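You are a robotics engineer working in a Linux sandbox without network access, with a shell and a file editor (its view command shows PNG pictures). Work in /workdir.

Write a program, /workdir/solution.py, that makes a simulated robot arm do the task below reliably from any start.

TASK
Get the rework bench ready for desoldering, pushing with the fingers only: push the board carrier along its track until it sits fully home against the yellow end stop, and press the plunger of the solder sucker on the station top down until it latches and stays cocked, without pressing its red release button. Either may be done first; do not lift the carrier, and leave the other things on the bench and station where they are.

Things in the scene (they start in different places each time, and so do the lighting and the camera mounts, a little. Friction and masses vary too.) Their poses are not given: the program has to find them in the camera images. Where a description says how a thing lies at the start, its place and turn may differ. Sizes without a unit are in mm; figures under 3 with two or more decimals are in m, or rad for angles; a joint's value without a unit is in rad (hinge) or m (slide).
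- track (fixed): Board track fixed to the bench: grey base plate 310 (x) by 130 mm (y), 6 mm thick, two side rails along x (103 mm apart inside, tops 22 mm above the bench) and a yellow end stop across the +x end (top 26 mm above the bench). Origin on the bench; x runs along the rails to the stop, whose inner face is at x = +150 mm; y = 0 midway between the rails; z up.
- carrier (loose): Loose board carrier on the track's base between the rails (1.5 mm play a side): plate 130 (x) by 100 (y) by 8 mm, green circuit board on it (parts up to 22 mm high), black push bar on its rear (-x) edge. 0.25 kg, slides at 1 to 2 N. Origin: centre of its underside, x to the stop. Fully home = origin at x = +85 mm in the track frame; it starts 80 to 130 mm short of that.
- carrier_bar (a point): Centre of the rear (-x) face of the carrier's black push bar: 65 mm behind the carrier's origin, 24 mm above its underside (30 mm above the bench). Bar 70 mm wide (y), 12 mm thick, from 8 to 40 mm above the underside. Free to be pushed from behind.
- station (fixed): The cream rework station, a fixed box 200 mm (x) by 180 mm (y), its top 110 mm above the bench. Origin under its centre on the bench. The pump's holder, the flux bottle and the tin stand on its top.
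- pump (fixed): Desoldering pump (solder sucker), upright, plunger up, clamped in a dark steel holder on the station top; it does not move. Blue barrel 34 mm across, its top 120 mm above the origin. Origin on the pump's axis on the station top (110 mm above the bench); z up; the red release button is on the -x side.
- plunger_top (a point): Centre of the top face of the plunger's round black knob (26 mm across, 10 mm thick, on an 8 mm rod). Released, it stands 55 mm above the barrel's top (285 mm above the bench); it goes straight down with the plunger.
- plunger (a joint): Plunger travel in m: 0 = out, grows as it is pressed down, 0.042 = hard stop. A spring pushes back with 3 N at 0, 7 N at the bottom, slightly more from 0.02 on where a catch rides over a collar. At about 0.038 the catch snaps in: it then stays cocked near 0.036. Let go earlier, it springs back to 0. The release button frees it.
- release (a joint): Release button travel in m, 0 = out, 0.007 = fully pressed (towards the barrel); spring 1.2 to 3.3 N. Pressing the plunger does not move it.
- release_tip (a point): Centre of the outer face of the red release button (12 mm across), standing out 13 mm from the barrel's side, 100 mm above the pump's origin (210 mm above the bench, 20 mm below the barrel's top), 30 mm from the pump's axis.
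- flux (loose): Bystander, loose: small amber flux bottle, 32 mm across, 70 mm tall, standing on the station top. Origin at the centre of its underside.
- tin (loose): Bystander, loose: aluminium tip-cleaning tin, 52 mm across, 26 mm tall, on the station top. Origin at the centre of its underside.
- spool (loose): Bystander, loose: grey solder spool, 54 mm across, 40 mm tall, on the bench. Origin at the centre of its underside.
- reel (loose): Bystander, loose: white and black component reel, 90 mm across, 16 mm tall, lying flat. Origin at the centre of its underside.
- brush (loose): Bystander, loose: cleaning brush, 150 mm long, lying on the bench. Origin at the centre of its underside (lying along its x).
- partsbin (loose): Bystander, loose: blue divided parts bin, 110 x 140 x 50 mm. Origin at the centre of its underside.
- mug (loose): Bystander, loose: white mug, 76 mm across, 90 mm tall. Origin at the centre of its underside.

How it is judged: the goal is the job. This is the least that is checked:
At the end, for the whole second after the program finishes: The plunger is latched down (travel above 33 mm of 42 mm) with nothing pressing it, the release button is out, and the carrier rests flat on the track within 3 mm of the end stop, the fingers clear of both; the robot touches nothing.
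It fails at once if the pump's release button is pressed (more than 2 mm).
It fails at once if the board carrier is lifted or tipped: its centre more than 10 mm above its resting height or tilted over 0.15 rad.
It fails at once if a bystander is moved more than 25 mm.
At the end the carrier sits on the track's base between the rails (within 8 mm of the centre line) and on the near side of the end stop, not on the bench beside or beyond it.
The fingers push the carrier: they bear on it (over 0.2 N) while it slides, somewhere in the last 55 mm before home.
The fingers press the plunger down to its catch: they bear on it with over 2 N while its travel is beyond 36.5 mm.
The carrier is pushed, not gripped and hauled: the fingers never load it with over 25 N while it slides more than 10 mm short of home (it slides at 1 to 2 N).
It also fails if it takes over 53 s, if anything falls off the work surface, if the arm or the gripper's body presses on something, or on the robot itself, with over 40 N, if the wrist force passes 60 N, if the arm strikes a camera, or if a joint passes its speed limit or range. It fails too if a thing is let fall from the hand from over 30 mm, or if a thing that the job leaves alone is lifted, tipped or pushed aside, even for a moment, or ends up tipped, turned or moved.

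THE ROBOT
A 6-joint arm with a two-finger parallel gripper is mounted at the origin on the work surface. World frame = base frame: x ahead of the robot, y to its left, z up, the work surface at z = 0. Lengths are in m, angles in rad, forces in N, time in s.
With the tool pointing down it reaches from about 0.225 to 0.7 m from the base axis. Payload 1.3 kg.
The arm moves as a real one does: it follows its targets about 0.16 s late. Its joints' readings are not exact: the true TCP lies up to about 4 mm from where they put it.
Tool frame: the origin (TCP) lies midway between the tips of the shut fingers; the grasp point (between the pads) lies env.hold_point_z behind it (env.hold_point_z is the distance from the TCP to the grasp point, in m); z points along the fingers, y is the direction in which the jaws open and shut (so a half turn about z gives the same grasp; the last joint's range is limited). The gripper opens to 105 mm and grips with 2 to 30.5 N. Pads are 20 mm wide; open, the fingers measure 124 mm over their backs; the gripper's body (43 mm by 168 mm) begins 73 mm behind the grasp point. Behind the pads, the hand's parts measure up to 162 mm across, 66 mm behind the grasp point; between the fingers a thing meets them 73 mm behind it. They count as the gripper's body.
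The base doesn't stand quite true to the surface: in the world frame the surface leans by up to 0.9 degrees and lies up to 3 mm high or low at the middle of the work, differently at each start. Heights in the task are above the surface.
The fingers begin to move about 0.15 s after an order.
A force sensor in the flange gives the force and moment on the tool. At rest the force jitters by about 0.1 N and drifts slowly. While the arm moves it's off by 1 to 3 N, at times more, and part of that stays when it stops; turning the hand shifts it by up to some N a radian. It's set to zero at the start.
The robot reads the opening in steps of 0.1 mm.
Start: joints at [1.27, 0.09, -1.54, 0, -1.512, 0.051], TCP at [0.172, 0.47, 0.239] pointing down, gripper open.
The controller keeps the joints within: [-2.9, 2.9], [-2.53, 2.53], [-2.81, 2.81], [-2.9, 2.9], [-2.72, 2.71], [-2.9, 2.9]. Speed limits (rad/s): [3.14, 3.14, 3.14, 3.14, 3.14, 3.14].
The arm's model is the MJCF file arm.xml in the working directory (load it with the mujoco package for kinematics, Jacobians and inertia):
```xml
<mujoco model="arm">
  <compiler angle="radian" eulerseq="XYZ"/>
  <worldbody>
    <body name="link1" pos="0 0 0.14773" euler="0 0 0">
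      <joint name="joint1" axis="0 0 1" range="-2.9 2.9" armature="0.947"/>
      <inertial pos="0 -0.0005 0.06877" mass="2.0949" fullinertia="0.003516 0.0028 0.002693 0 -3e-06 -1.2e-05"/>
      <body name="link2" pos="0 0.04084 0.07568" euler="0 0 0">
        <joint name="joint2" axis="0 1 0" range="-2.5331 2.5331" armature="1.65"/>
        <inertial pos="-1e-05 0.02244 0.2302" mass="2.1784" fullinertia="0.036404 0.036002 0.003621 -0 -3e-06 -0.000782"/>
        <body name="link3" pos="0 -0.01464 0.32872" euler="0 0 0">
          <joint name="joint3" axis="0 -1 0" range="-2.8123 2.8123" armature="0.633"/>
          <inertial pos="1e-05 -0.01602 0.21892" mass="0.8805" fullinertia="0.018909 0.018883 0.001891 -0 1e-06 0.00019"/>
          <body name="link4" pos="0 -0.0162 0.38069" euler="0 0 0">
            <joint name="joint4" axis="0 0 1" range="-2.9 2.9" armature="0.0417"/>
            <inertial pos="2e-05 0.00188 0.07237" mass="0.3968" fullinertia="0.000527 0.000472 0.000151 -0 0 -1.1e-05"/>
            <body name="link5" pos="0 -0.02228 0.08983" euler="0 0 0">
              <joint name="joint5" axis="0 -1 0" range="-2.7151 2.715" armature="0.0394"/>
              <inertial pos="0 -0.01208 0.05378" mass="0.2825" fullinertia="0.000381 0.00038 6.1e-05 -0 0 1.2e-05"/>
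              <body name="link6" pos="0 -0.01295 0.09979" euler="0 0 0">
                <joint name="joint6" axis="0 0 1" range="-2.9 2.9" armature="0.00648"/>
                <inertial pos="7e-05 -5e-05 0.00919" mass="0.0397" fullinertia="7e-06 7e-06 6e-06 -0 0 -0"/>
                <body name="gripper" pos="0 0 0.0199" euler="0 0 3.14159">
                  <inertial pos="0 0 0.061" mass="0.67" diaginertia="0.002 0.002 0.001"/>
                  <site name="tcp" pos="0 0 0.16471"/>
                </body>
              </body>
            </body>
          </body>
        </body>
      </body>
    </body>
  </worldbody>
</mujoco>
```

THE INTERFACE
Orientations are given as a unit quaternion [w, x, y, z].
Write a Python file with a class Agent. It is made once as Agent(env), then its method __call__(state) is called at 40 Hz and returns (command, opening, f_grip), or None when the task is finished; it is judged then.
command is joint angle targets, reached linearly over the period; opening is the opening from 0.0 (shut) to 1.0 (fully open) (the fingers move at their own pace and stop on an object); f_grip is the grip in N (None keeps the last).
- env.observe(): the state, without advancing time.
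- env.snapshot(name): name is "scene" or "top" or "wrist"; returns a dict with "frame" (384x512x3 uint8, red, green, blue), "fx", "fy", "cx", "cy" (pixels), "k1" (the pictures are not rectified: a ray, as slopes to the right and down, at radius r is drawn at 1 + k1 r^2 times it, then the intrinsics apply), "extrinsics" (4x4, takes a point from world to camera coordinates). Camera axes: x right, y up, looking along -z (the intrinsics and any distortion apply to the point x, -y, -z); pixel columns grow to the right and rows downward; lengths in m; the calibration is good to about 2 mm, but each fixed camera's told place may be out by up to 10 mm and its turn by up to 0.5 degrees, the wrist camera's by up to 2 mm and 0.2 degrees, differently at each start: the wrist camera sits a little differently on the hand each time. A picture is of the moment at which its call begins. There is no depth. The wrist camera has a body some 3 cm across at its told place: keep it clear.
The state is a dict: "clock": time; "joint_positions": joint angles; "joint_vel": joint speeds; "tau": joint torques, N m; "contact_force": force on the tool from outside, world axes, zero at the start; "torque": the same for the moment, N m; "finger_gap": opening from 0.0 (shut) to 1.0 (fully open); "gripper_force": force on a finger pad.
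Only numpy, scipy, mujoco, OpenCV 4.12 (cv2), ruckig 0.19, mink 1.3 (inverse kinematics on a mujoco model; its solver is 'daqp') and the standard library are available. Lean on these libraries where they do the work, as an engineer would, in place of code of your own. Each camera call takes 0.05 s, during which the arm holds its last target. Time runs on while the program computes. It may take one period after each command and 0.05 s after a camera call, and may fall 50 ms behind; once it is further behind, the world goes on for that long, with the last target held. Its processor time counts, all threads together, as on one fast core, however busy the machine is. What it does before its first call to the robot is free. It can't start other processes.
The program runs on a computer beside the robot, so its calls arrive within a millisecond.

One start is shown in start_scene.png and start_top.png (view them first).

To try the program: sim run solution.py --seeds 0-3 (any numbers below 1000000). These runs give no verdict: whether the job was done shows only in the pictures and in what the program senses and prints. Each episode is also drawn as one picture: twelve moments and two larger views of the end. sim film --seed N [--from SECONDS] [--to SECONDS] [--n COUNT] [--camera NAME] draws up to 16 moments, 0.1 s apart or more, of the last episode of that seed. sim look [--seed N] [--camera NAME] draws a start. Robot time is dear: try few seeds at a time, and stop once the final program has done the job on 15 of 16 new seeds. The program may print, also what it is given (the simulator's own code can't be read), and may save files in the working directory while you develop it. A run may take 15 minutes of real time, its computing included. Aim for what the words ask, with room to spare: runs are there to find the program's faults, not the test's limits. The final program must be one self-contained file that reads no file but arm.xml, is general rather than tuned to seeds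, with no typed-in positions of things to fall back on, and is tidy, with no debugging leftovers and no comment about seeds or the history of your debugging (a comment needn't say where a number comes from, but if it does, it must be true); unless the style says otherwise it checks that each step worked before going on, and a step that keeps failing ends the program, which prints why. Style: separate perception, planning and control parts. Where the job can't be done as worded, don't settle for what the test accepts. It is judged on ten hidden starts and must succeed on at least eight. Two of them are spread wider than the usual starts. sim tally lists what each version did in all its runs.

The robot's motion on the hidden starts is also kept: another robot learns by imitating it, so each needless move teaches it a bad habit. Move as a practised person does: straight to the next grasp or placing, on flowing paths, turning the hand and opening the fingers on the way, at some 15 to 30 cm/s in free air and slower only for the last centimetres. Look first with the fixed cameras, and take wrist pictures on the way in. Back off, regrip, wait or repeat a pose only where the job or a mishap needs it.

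```bash
cd /workdir; ls -la; cat arm.xml | head -5; sim --help; nproc
```

View /workdir/start_scene.png

View /workdir/start_top.png

```text
total 608
drwxr-xr-x  3 agent agent   4096 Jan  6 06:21 .
drwxr-xr-x 23 root  root    4096 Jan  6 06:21 ..
-rw-r--r--  1 agent agent   2062 Jan  1  1970 arm.xml
drwxr-xr-x  2 agent agent   4096 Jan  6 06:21 pics
-rw-r--r--  1 agent agent 308325 Jan  1  1970 start_scene.png
-rw-r--r--  1 agent agent 293339 Jan  1  1970 start_top.png
<mujoco model="arm">
  <compiler angle="radian" eulerseq="XYZ"/>
  <worldbody>
    <body name="link1" pos="0 0 0.14773" euler="0 0 0">
      <joint name="joint1" axis="0 0 1" range="-2.9 2.9" armature="0.947"/>
usage: sim [-h] {run,look,film,tally} ...

positional arguments:
  {run,look,film,tally}

options:
  -h, --help            show this help message and exit
4
```

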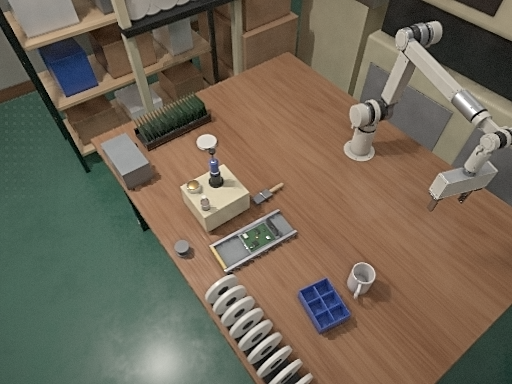

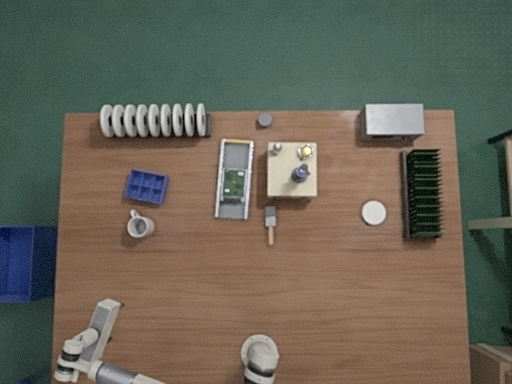

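```bash
cd /workdir; for c in run look film tally; do sim $c -h; done; ls pics; sim look --seed 1; sim look --seed 1 --camera wrist; python -c "import mujoco,cv2,scipy,ruckig,mink;print(mujoco.__version__,scipy.__version__)"
```

```text
usage: sim run [-h] [--seeds SEEDS] [--film] program

positional arguments:
  program

options:
  -h, --help     show this help message and exit
  --seeds SEEDS
  --film
usage: sim look [-h] [--seed SEED] [--camera CAMERA]

options:
  -h, --help       show this help message and exit
  --seed SEED
  --camera CAMERA
usage: sim film [-h] [--seed SEED] [--from START] [--to STOP] [--n N]
                [--camera CAMERA]

options:
  -h, --help       show this help message and exit
  --seed SEED
  --from START
  --to STOP
  --n N
  --camera CAMERA
usage: sim tally [-h] [program]

positional arguments:
  program

options:
  -h, --help  show this help message and exit
picture: /workdir/pics/look_1.png
picture: /workdir/pics/look_2.png
3.10.0 1.16.1
```

View /workdir/pics/look_1.png

View /workdir/pics/look_2.png

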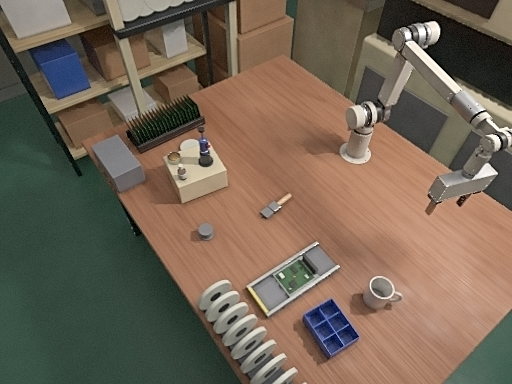

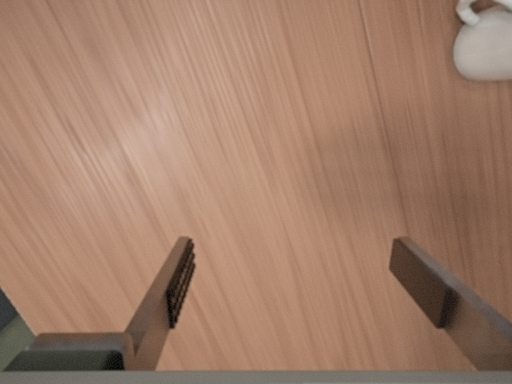

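```bash
cd /workdir; mkdir -p data; cat > cap.py <<'E'
import pickle,time,os,numpy as np
class Agent:
    def __init__(s,env):
        s.env=env
        d={n:env.snapshot(n) for n in("scene","top","wrist")}
        d['state']=env.observe(); d['hp']=env.hold_point_z
        k=len([f for f in os.listdir('data') if f.startswith('cap')])
        pickle.dump(d,open('data/cap%d_%d.pkl'%(k,int(time.time()*1000)%100000),'wb'))
        np.set_printoptions(precision=4,suppress=True)
        if k<1:
            for n in("scene","top","wrist"): print(n,{a:b for a,b in d[n].items() if a!='frame'})
            print(d['state'],d['hp'],[a for a in dir(env) if a[0]!='_'])
    def __call__(s,st): return None
E
time sim run cap.py --seeds 0-11; ls data pics
```

```text
seed 0: ran (1.45 s)
  peaks (forces smoothed over 0.04 s; joint_speed as a share of its limit): {'wrist_N': 0.01, 'joint_speed': 0.0}
seed 1: ran (1.45 s)
  peaks (forces smoothed over 0.04 s; joint_speed as a share of its limit): {'wrist_N': 0.01, 'joint_speed': 0.0}
  printed:
    scene {'fx': 371.25089228402993, 'fy': 371.25089228402993, 'cx': 253.02899814523963, 'cy': 194.48209270532345, 'k1': 0.031781258487131224, 'extrinsics': array([[-0.7981,  0.6023,  0.0151,  0.4568],
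           [-0.4665, -0.6335,  0.6173,  0.1942],
           [ 0.3813,  0.4856,  0.7866, -1.6649],
           [ 0.    ,  0.    ,  0.    ,  1.    ]])}
    top {'fx': 380.4390842160519, 'fy': 380.4390842160519, 'cx': 254.39969717199088, 'cy': 191.0502839913039, 'k1': -0.026859378981581562, 'extrinsics': array([[-0.0199, -0.9998, -0.0057,  0.0325],
           [ 0.9917, -0.0205,  0.1272, -0.6139],
           [-0.1273, -0.0031,  0.9919, -1.4432],
           [ 0.    ,  0.    ,  0.    ,  1.    ]])}
    wrist {'fx': 299.0101999077095, 'fy': 299.0101999077095, 'cx': 251.2130527804339, 'cy': 190.5111587494528, 'k1': 0.008828226838536927, 'extrinsics': array([[ 0.9395, -0.3424, -0.0001,  0.023 ],
           [ 0.3267,  0.8965, -0.2991, -0.4373],
           [ 0.1025,  0.281 ,  0.9542, -0.5398],
           [ 0.    ,  0.    ,  0.    ,  1.    ]])}
    {'clock': 0.15, 'joint_positions': array([ 1.2705,  0.0909, -1.5398,  0.0001, -1.5115,  0.0505]), 'joint_vel': array([ 0.0002, -0.0024, -0.002 , -0.0007,  0.0018,  0.0038]), 'tau': array([-0.142 , -9.1533, 10.1778, -0.3341,  0.0154,  0.0102]), 'contact_force': array([ 0.0033, -0.0136,  0.0177]), 'torque': array([0.0096, 0.0002, 0.0007]), 'gripper_force': 0.0, 'finger_gap': 1.00009518370455} 0.0115 ['Unreachable', 'hold_point_z', 'observe', 'snapshot']
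seed 2: ran (1.45 s)
  peaks (forces smoothed over 0.04 s; joint_speed as a share of its limit): {'wrist_N': 0.02, 'joint_speed': 0.0}
seed 3: ran (1.45 s)
  peaks (forces smoothed over 0.04 s; joint_speed as a share of its limit): {'wrist_N': 0.02, 'joint_speed': 0.0}
seed 4: ran (1.45 s)
  peaks (forces smoothed over 0.04 s; joint_speed as a share of its limit): {'wrist_N': 0.02, 'joint_speed': 0.0}
seed 5: ran (1.45 s)
  peaks (forces smoothed over 0.04 s; joint_speed as a share of its limit): {'wrist_N': 0.01, 'joint_speed': 0.0}
seed 6: ran (1.45 s)
  peaks (forces smoothed over 0.04 s; joint_speed as a share of its limit): {'wrist_N': 0.03, 'joint_speed': 0.0}
seed 7: ran (1.45 s)
  peaks (forces smoothed over 0.04 s; joint_speed as a share of its limit): {'wrist_N': 0.02, 'joint_speed': 0.0}
seed 8: ran (1.45 s)
  peaks (forces smoothed over 0.04 s; joint_speed as a share of its limit): {'wrist_N': 0.01, 'joint_speed': 0.0}
seed 9: ran (1.45 s)
  peaks (forces smoothed over 0.04 s; joint_speed as a share of its limit): {'wrist_N': 0.02, 'joint_speed': 0.0}
seed 10: ran (1.45 s)
  peaks (forces smoothed over 0.04 s; joint_speed as a share of its limit): {'wrist_N': 0.01, 'joint_speed': 0.0}
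seed 11: ran (1.45 s)
  peaks (forces smoothed over 0.04 s; joint_speed as a share of its limit): {'wrist_N': 0.02, 'joint_speed': 0.0}
12 run
data:
cap0_21283.pkl
cap10_33749.pkl
cap11_34193.pkl
cap1_22432.pkl
cap2_22570.pkl
cap3_23136.pkl
cap4_26458.pkl
cap5_28428.pkl
cap6_28489.pkl
cap7_28999.pkl
cap8_31647.pkl
cap9_33739.pkl

pics:
look_1.png
look_2.png

real	0m17.459s
user	0m0.050s
sys	0m0.028s
```

```bash
cd /workdir; cat > mont.py <<'E'
import pickle,glob,cv2,numpy as np
fs=sorted(glob.glob('data/cap*.pkl'),key=lambda f:int(f.split('cap')[1].split('_')[0]))
D=[pickle.load(open(f,'rb')) for f in fs]
for n,sl in(('top',np.s_[70:290,70:470]),('scene',np.s_[80:360,60:420])):
    ims=[cv2.resize(d[n]['frame'][sl][...,::-1],None,fx=1.5,fy=1.5,interpolation=cv2.INTER_CUBIC) for d in D[:12]]
    cv2.imwrite(f'pics/m_{n}.png',np.vstack([np.hstack(ims[i:i+3]) for i in range(0,12,3)]))
E
python mont.py
```

View /workdir/pics/m_top.png

View /workdir/pics/m_scene.png

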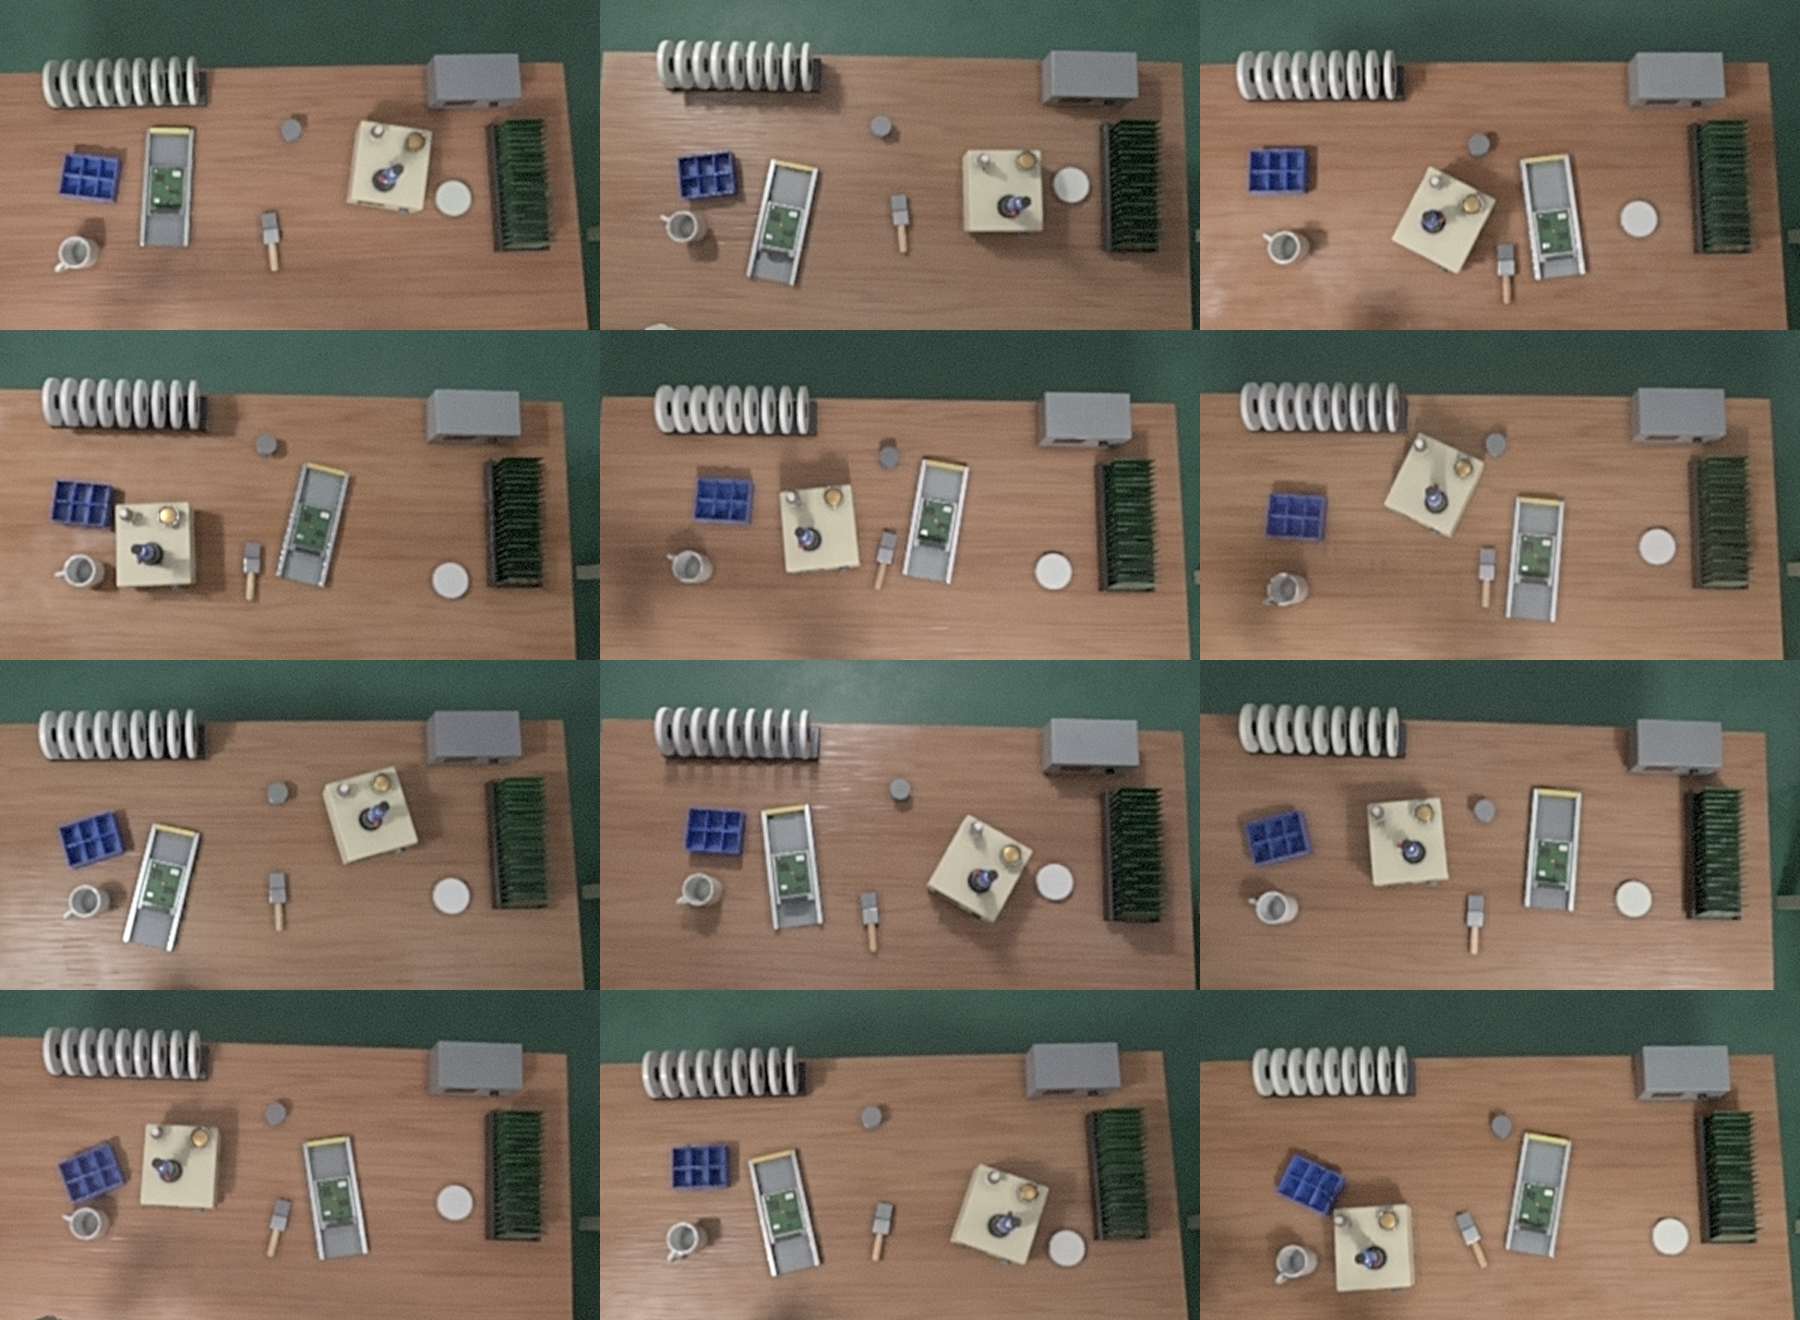

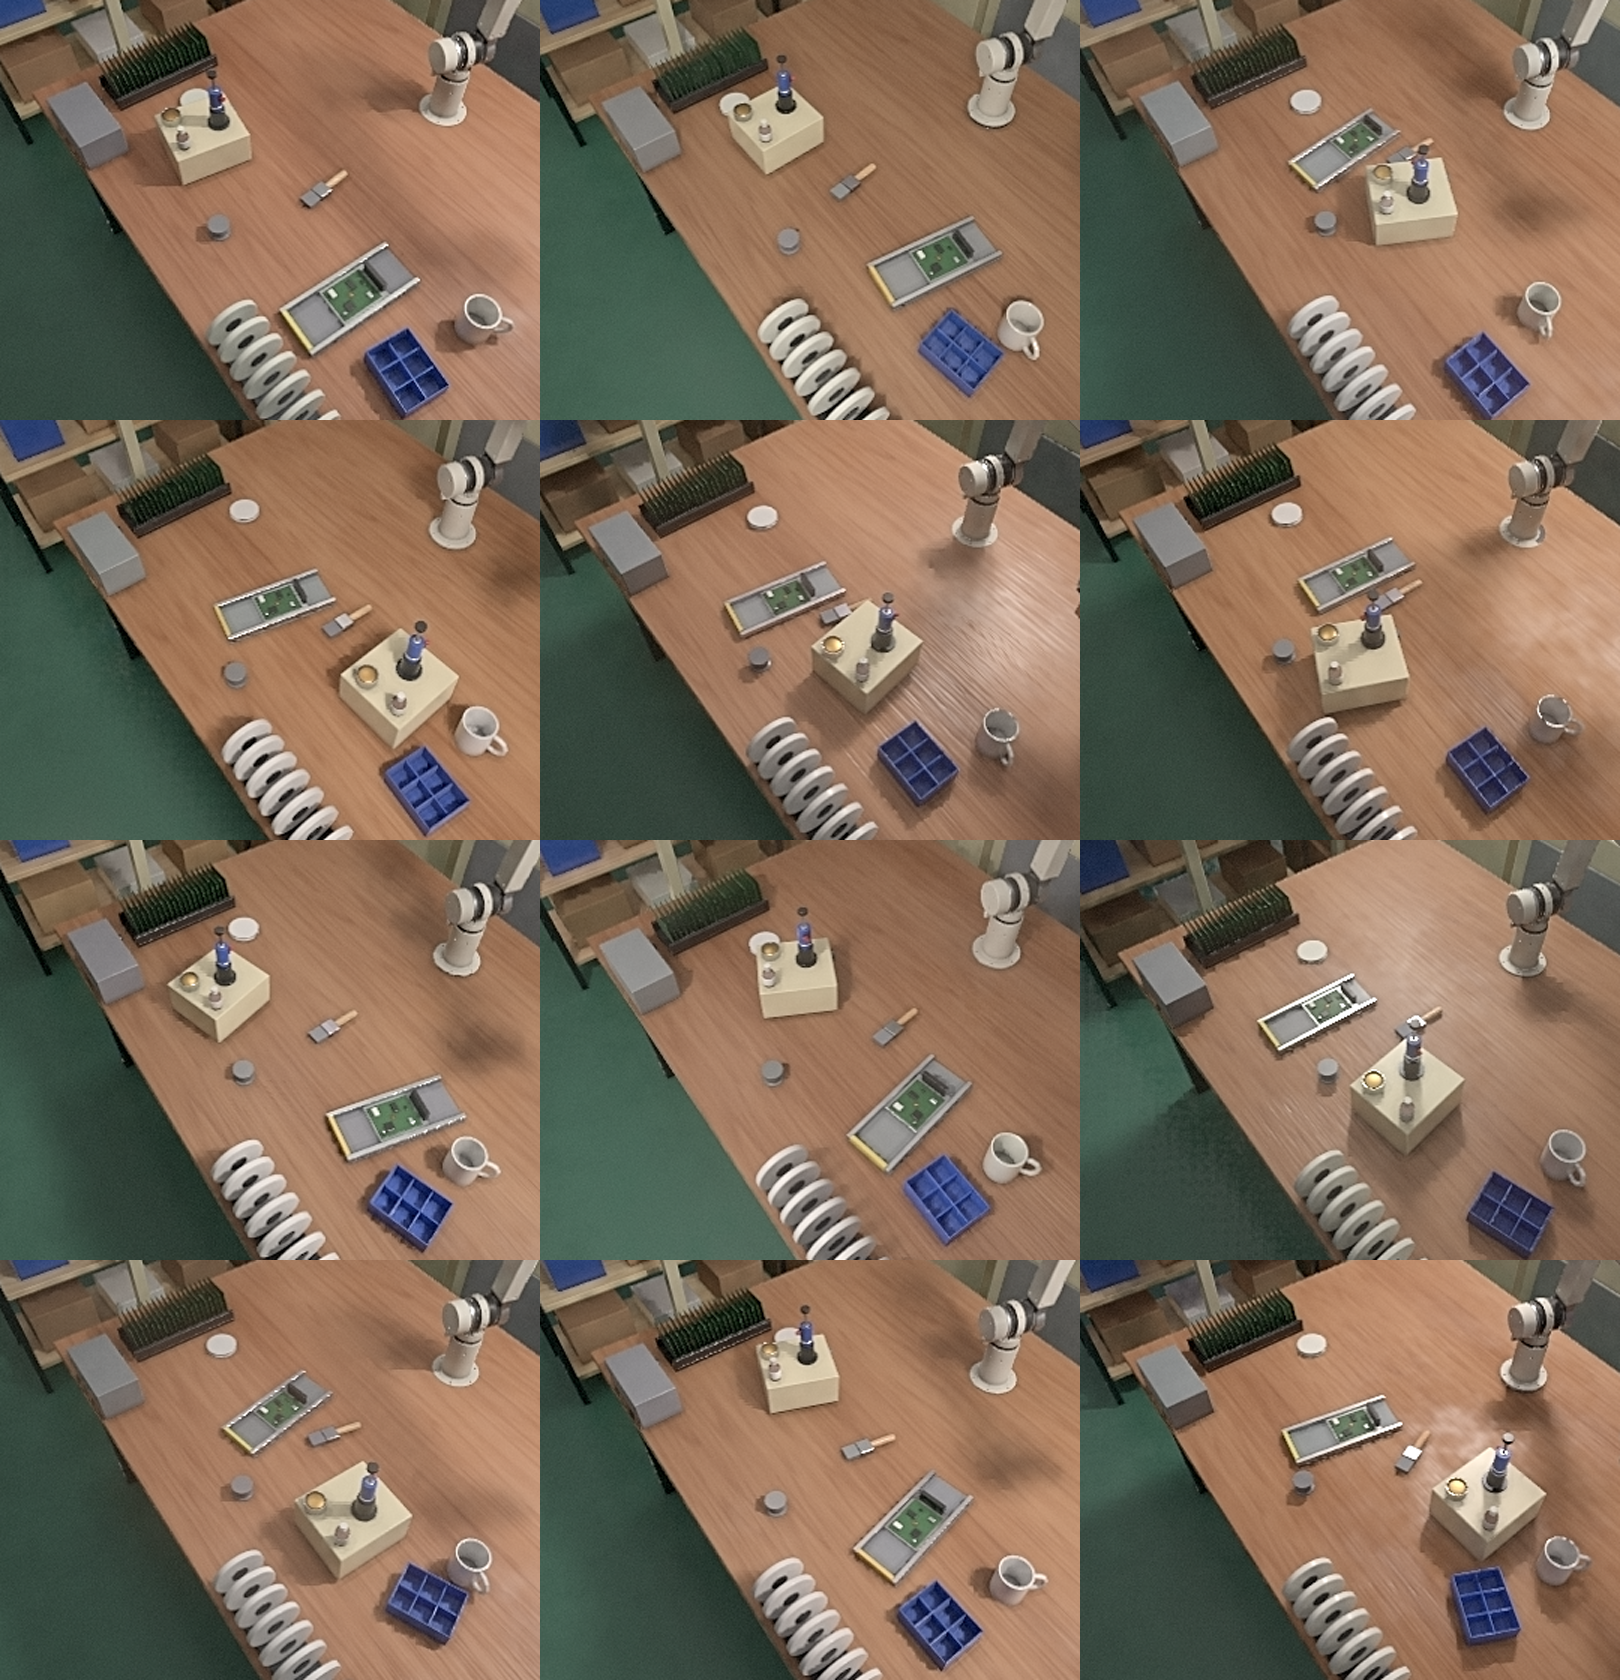

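```bash
cd /workdir; cat > common.py <<'E'
import pickle,glob,cv2,numpy as np,mujoco
np.set_printoptions(precision=4,suppress=True,linewidth=160)
fs=sorted(glob.glob('data/cap*.pkl'),key=lambda f:int(f.split('cap')[1].split('_')[0]))
D=[pickle.load(open(f,'rb')) for f in fs]
def proj(c,P):
    p=P@c['extrinsics'][:3,:3].T+c['extrinsics'][:3,3]
    x=p[...,0]/-p[...,2];y=p[...,1]/p[...,2];s=1+c['k1']*(x*x+y*y)
    return np.stack([c['fx']*x*s+c['cx'],c['fy']*y*s+c['cy']],-1)
def ortho(c,z,x0,x1,y0,y1,r):
    X,Y=np.meshgrid(np.arange(x1,x0,-r),np.arange(y1,y0,-r),indexing='ij')
    uv=proj(c,np.stack([X,Y,X*0+z],-1)).astype('f4')
    return cv2.remap(c['frame'],uv[...,0],uv[...,1],cv2.INTER_CUBIC)
E
cat > t.py <<'E'
from common import *
m=mujoco.MjModel.from_xml_path('arm.xml');d=mujoco.MjData(m)
for c in D:
    d.qpos[:]=c['state']['joint_positions'];mujoco.mj_kinematics(m,d)
    T=np.eye(4);T[:3,:3]=d.site_xmat[0].reshape(3,3);T[:3,3]=d.site_xpos[0]
    C=np.linalg.inv(T)@np.linalg.inv(c['wrist']['extrinsics'])
    print(C[:3,3],C[:3,2],np.linalg.inv(c['top']['extrinsics'])[:3,3],np.linalg.inv(c['scene']['extrinsics'])[:3,3])
print(T,C)
cv2.imwrite('pics/o.png',np.vstack([np.hstack([ortho(D[i][n],.02,.25,.85,-.55,.55,.00125)[...,::-1] for n in('top','scene')]) for i in (1,8,11)]))
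E
python t.py
```

View /workdir/pics/o.png

```text
[ 0.0787 -0.0237 -0.1461] [ 0.2985 -0.0003 -0.9544] [0.4257 0.0154 1.5097] [1.09   0.6564 1.1829]
[ 0.0787 -0.0237 -0.1461] [ 0.2985 -0.0003 -0.9544] [0.4119 0.0062 1.5126] [1.0712 0.6653 1.2229]
[ 0.0787 -0.0237 -0.1461] [ 0.2985 -0.0004 -0.9544] [ 0.4298 -0.0103  1.4923] [1.0711 0.6653 1.2399]
[ 0.0787 -0.0237 -0.1461] [ 0.2985 -0.0003 -0.9544] [0.4179 0.0135 1.5165] [1.0856 0.6724 1.2213]
[ 0.0787 -0.0237 -0.1461] [ 0.2985 -0.0004 -0.9544] [0.4222 0.0045 1.5138] [1.0972 0.6976 1.215 ]
[ 0.0787 -0.0237 -0.1461] [ 0.2985 -0.0003 -0.9544] [ 0.4605 -0.0042  1.5073] [1.0864 0.6701 1.2227]
[ 0.0787 -0.0237 -0.1461] [ 0.2985 -0.0003 -0.9544] [0.4194 0.0054 1.4974] [1.0793 0.6503 1.2234]
[ 0.0787 -0.0237 -0.1461] [ 0.2985 -0.0003 -0.9544] [ 0.3923 -0.0155  1.4925] [1.0555 0.6472 1.2028]
[ 0.0787 -0.0237 -0.1461] [ 0.2985 -0.0004 -0.9544] [0.4488 0.0213 1.5074] [1.1126 0.6788 1.186 ]
[ 0.0787 -0.0237 -0.1461] [ 0.2986 -0.0003 -0.9544] [ 0.4617 -0.0078  1.5216] [1.0862 0.6773 1.2152]
[ 0.0787 -0.0237 -0.1461] [ 0.2986 -0.0004 -0.9544] [0.4372 0.0226 1.5152] [1.0879 0.6913 1.1933]
[ 0.0787 -0.0237 -0.1461] [ 0.2985 -0.0003 -0.9544] [0.405  0.0121 1.5161] [1.0577 0.6991 1.2104]
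[[ 0.3436  0.9391 -0.0003  0.1718]
 [ 0.9391 -0.3437 -0.0005  0.4696]
 [-0.0006 -0.0001 -1.      0.2382]
 [ 0.      0.      0.      1.    ]] [[ 0.0013  0.9544  0.2985  0.0787]
 [ 1.     -0.0012 -0.0003 -0.0237]
 [ 0.      0.2985 -0.9544 -0.1461]
 [ 0.      0.      0.      1.    ]]
```

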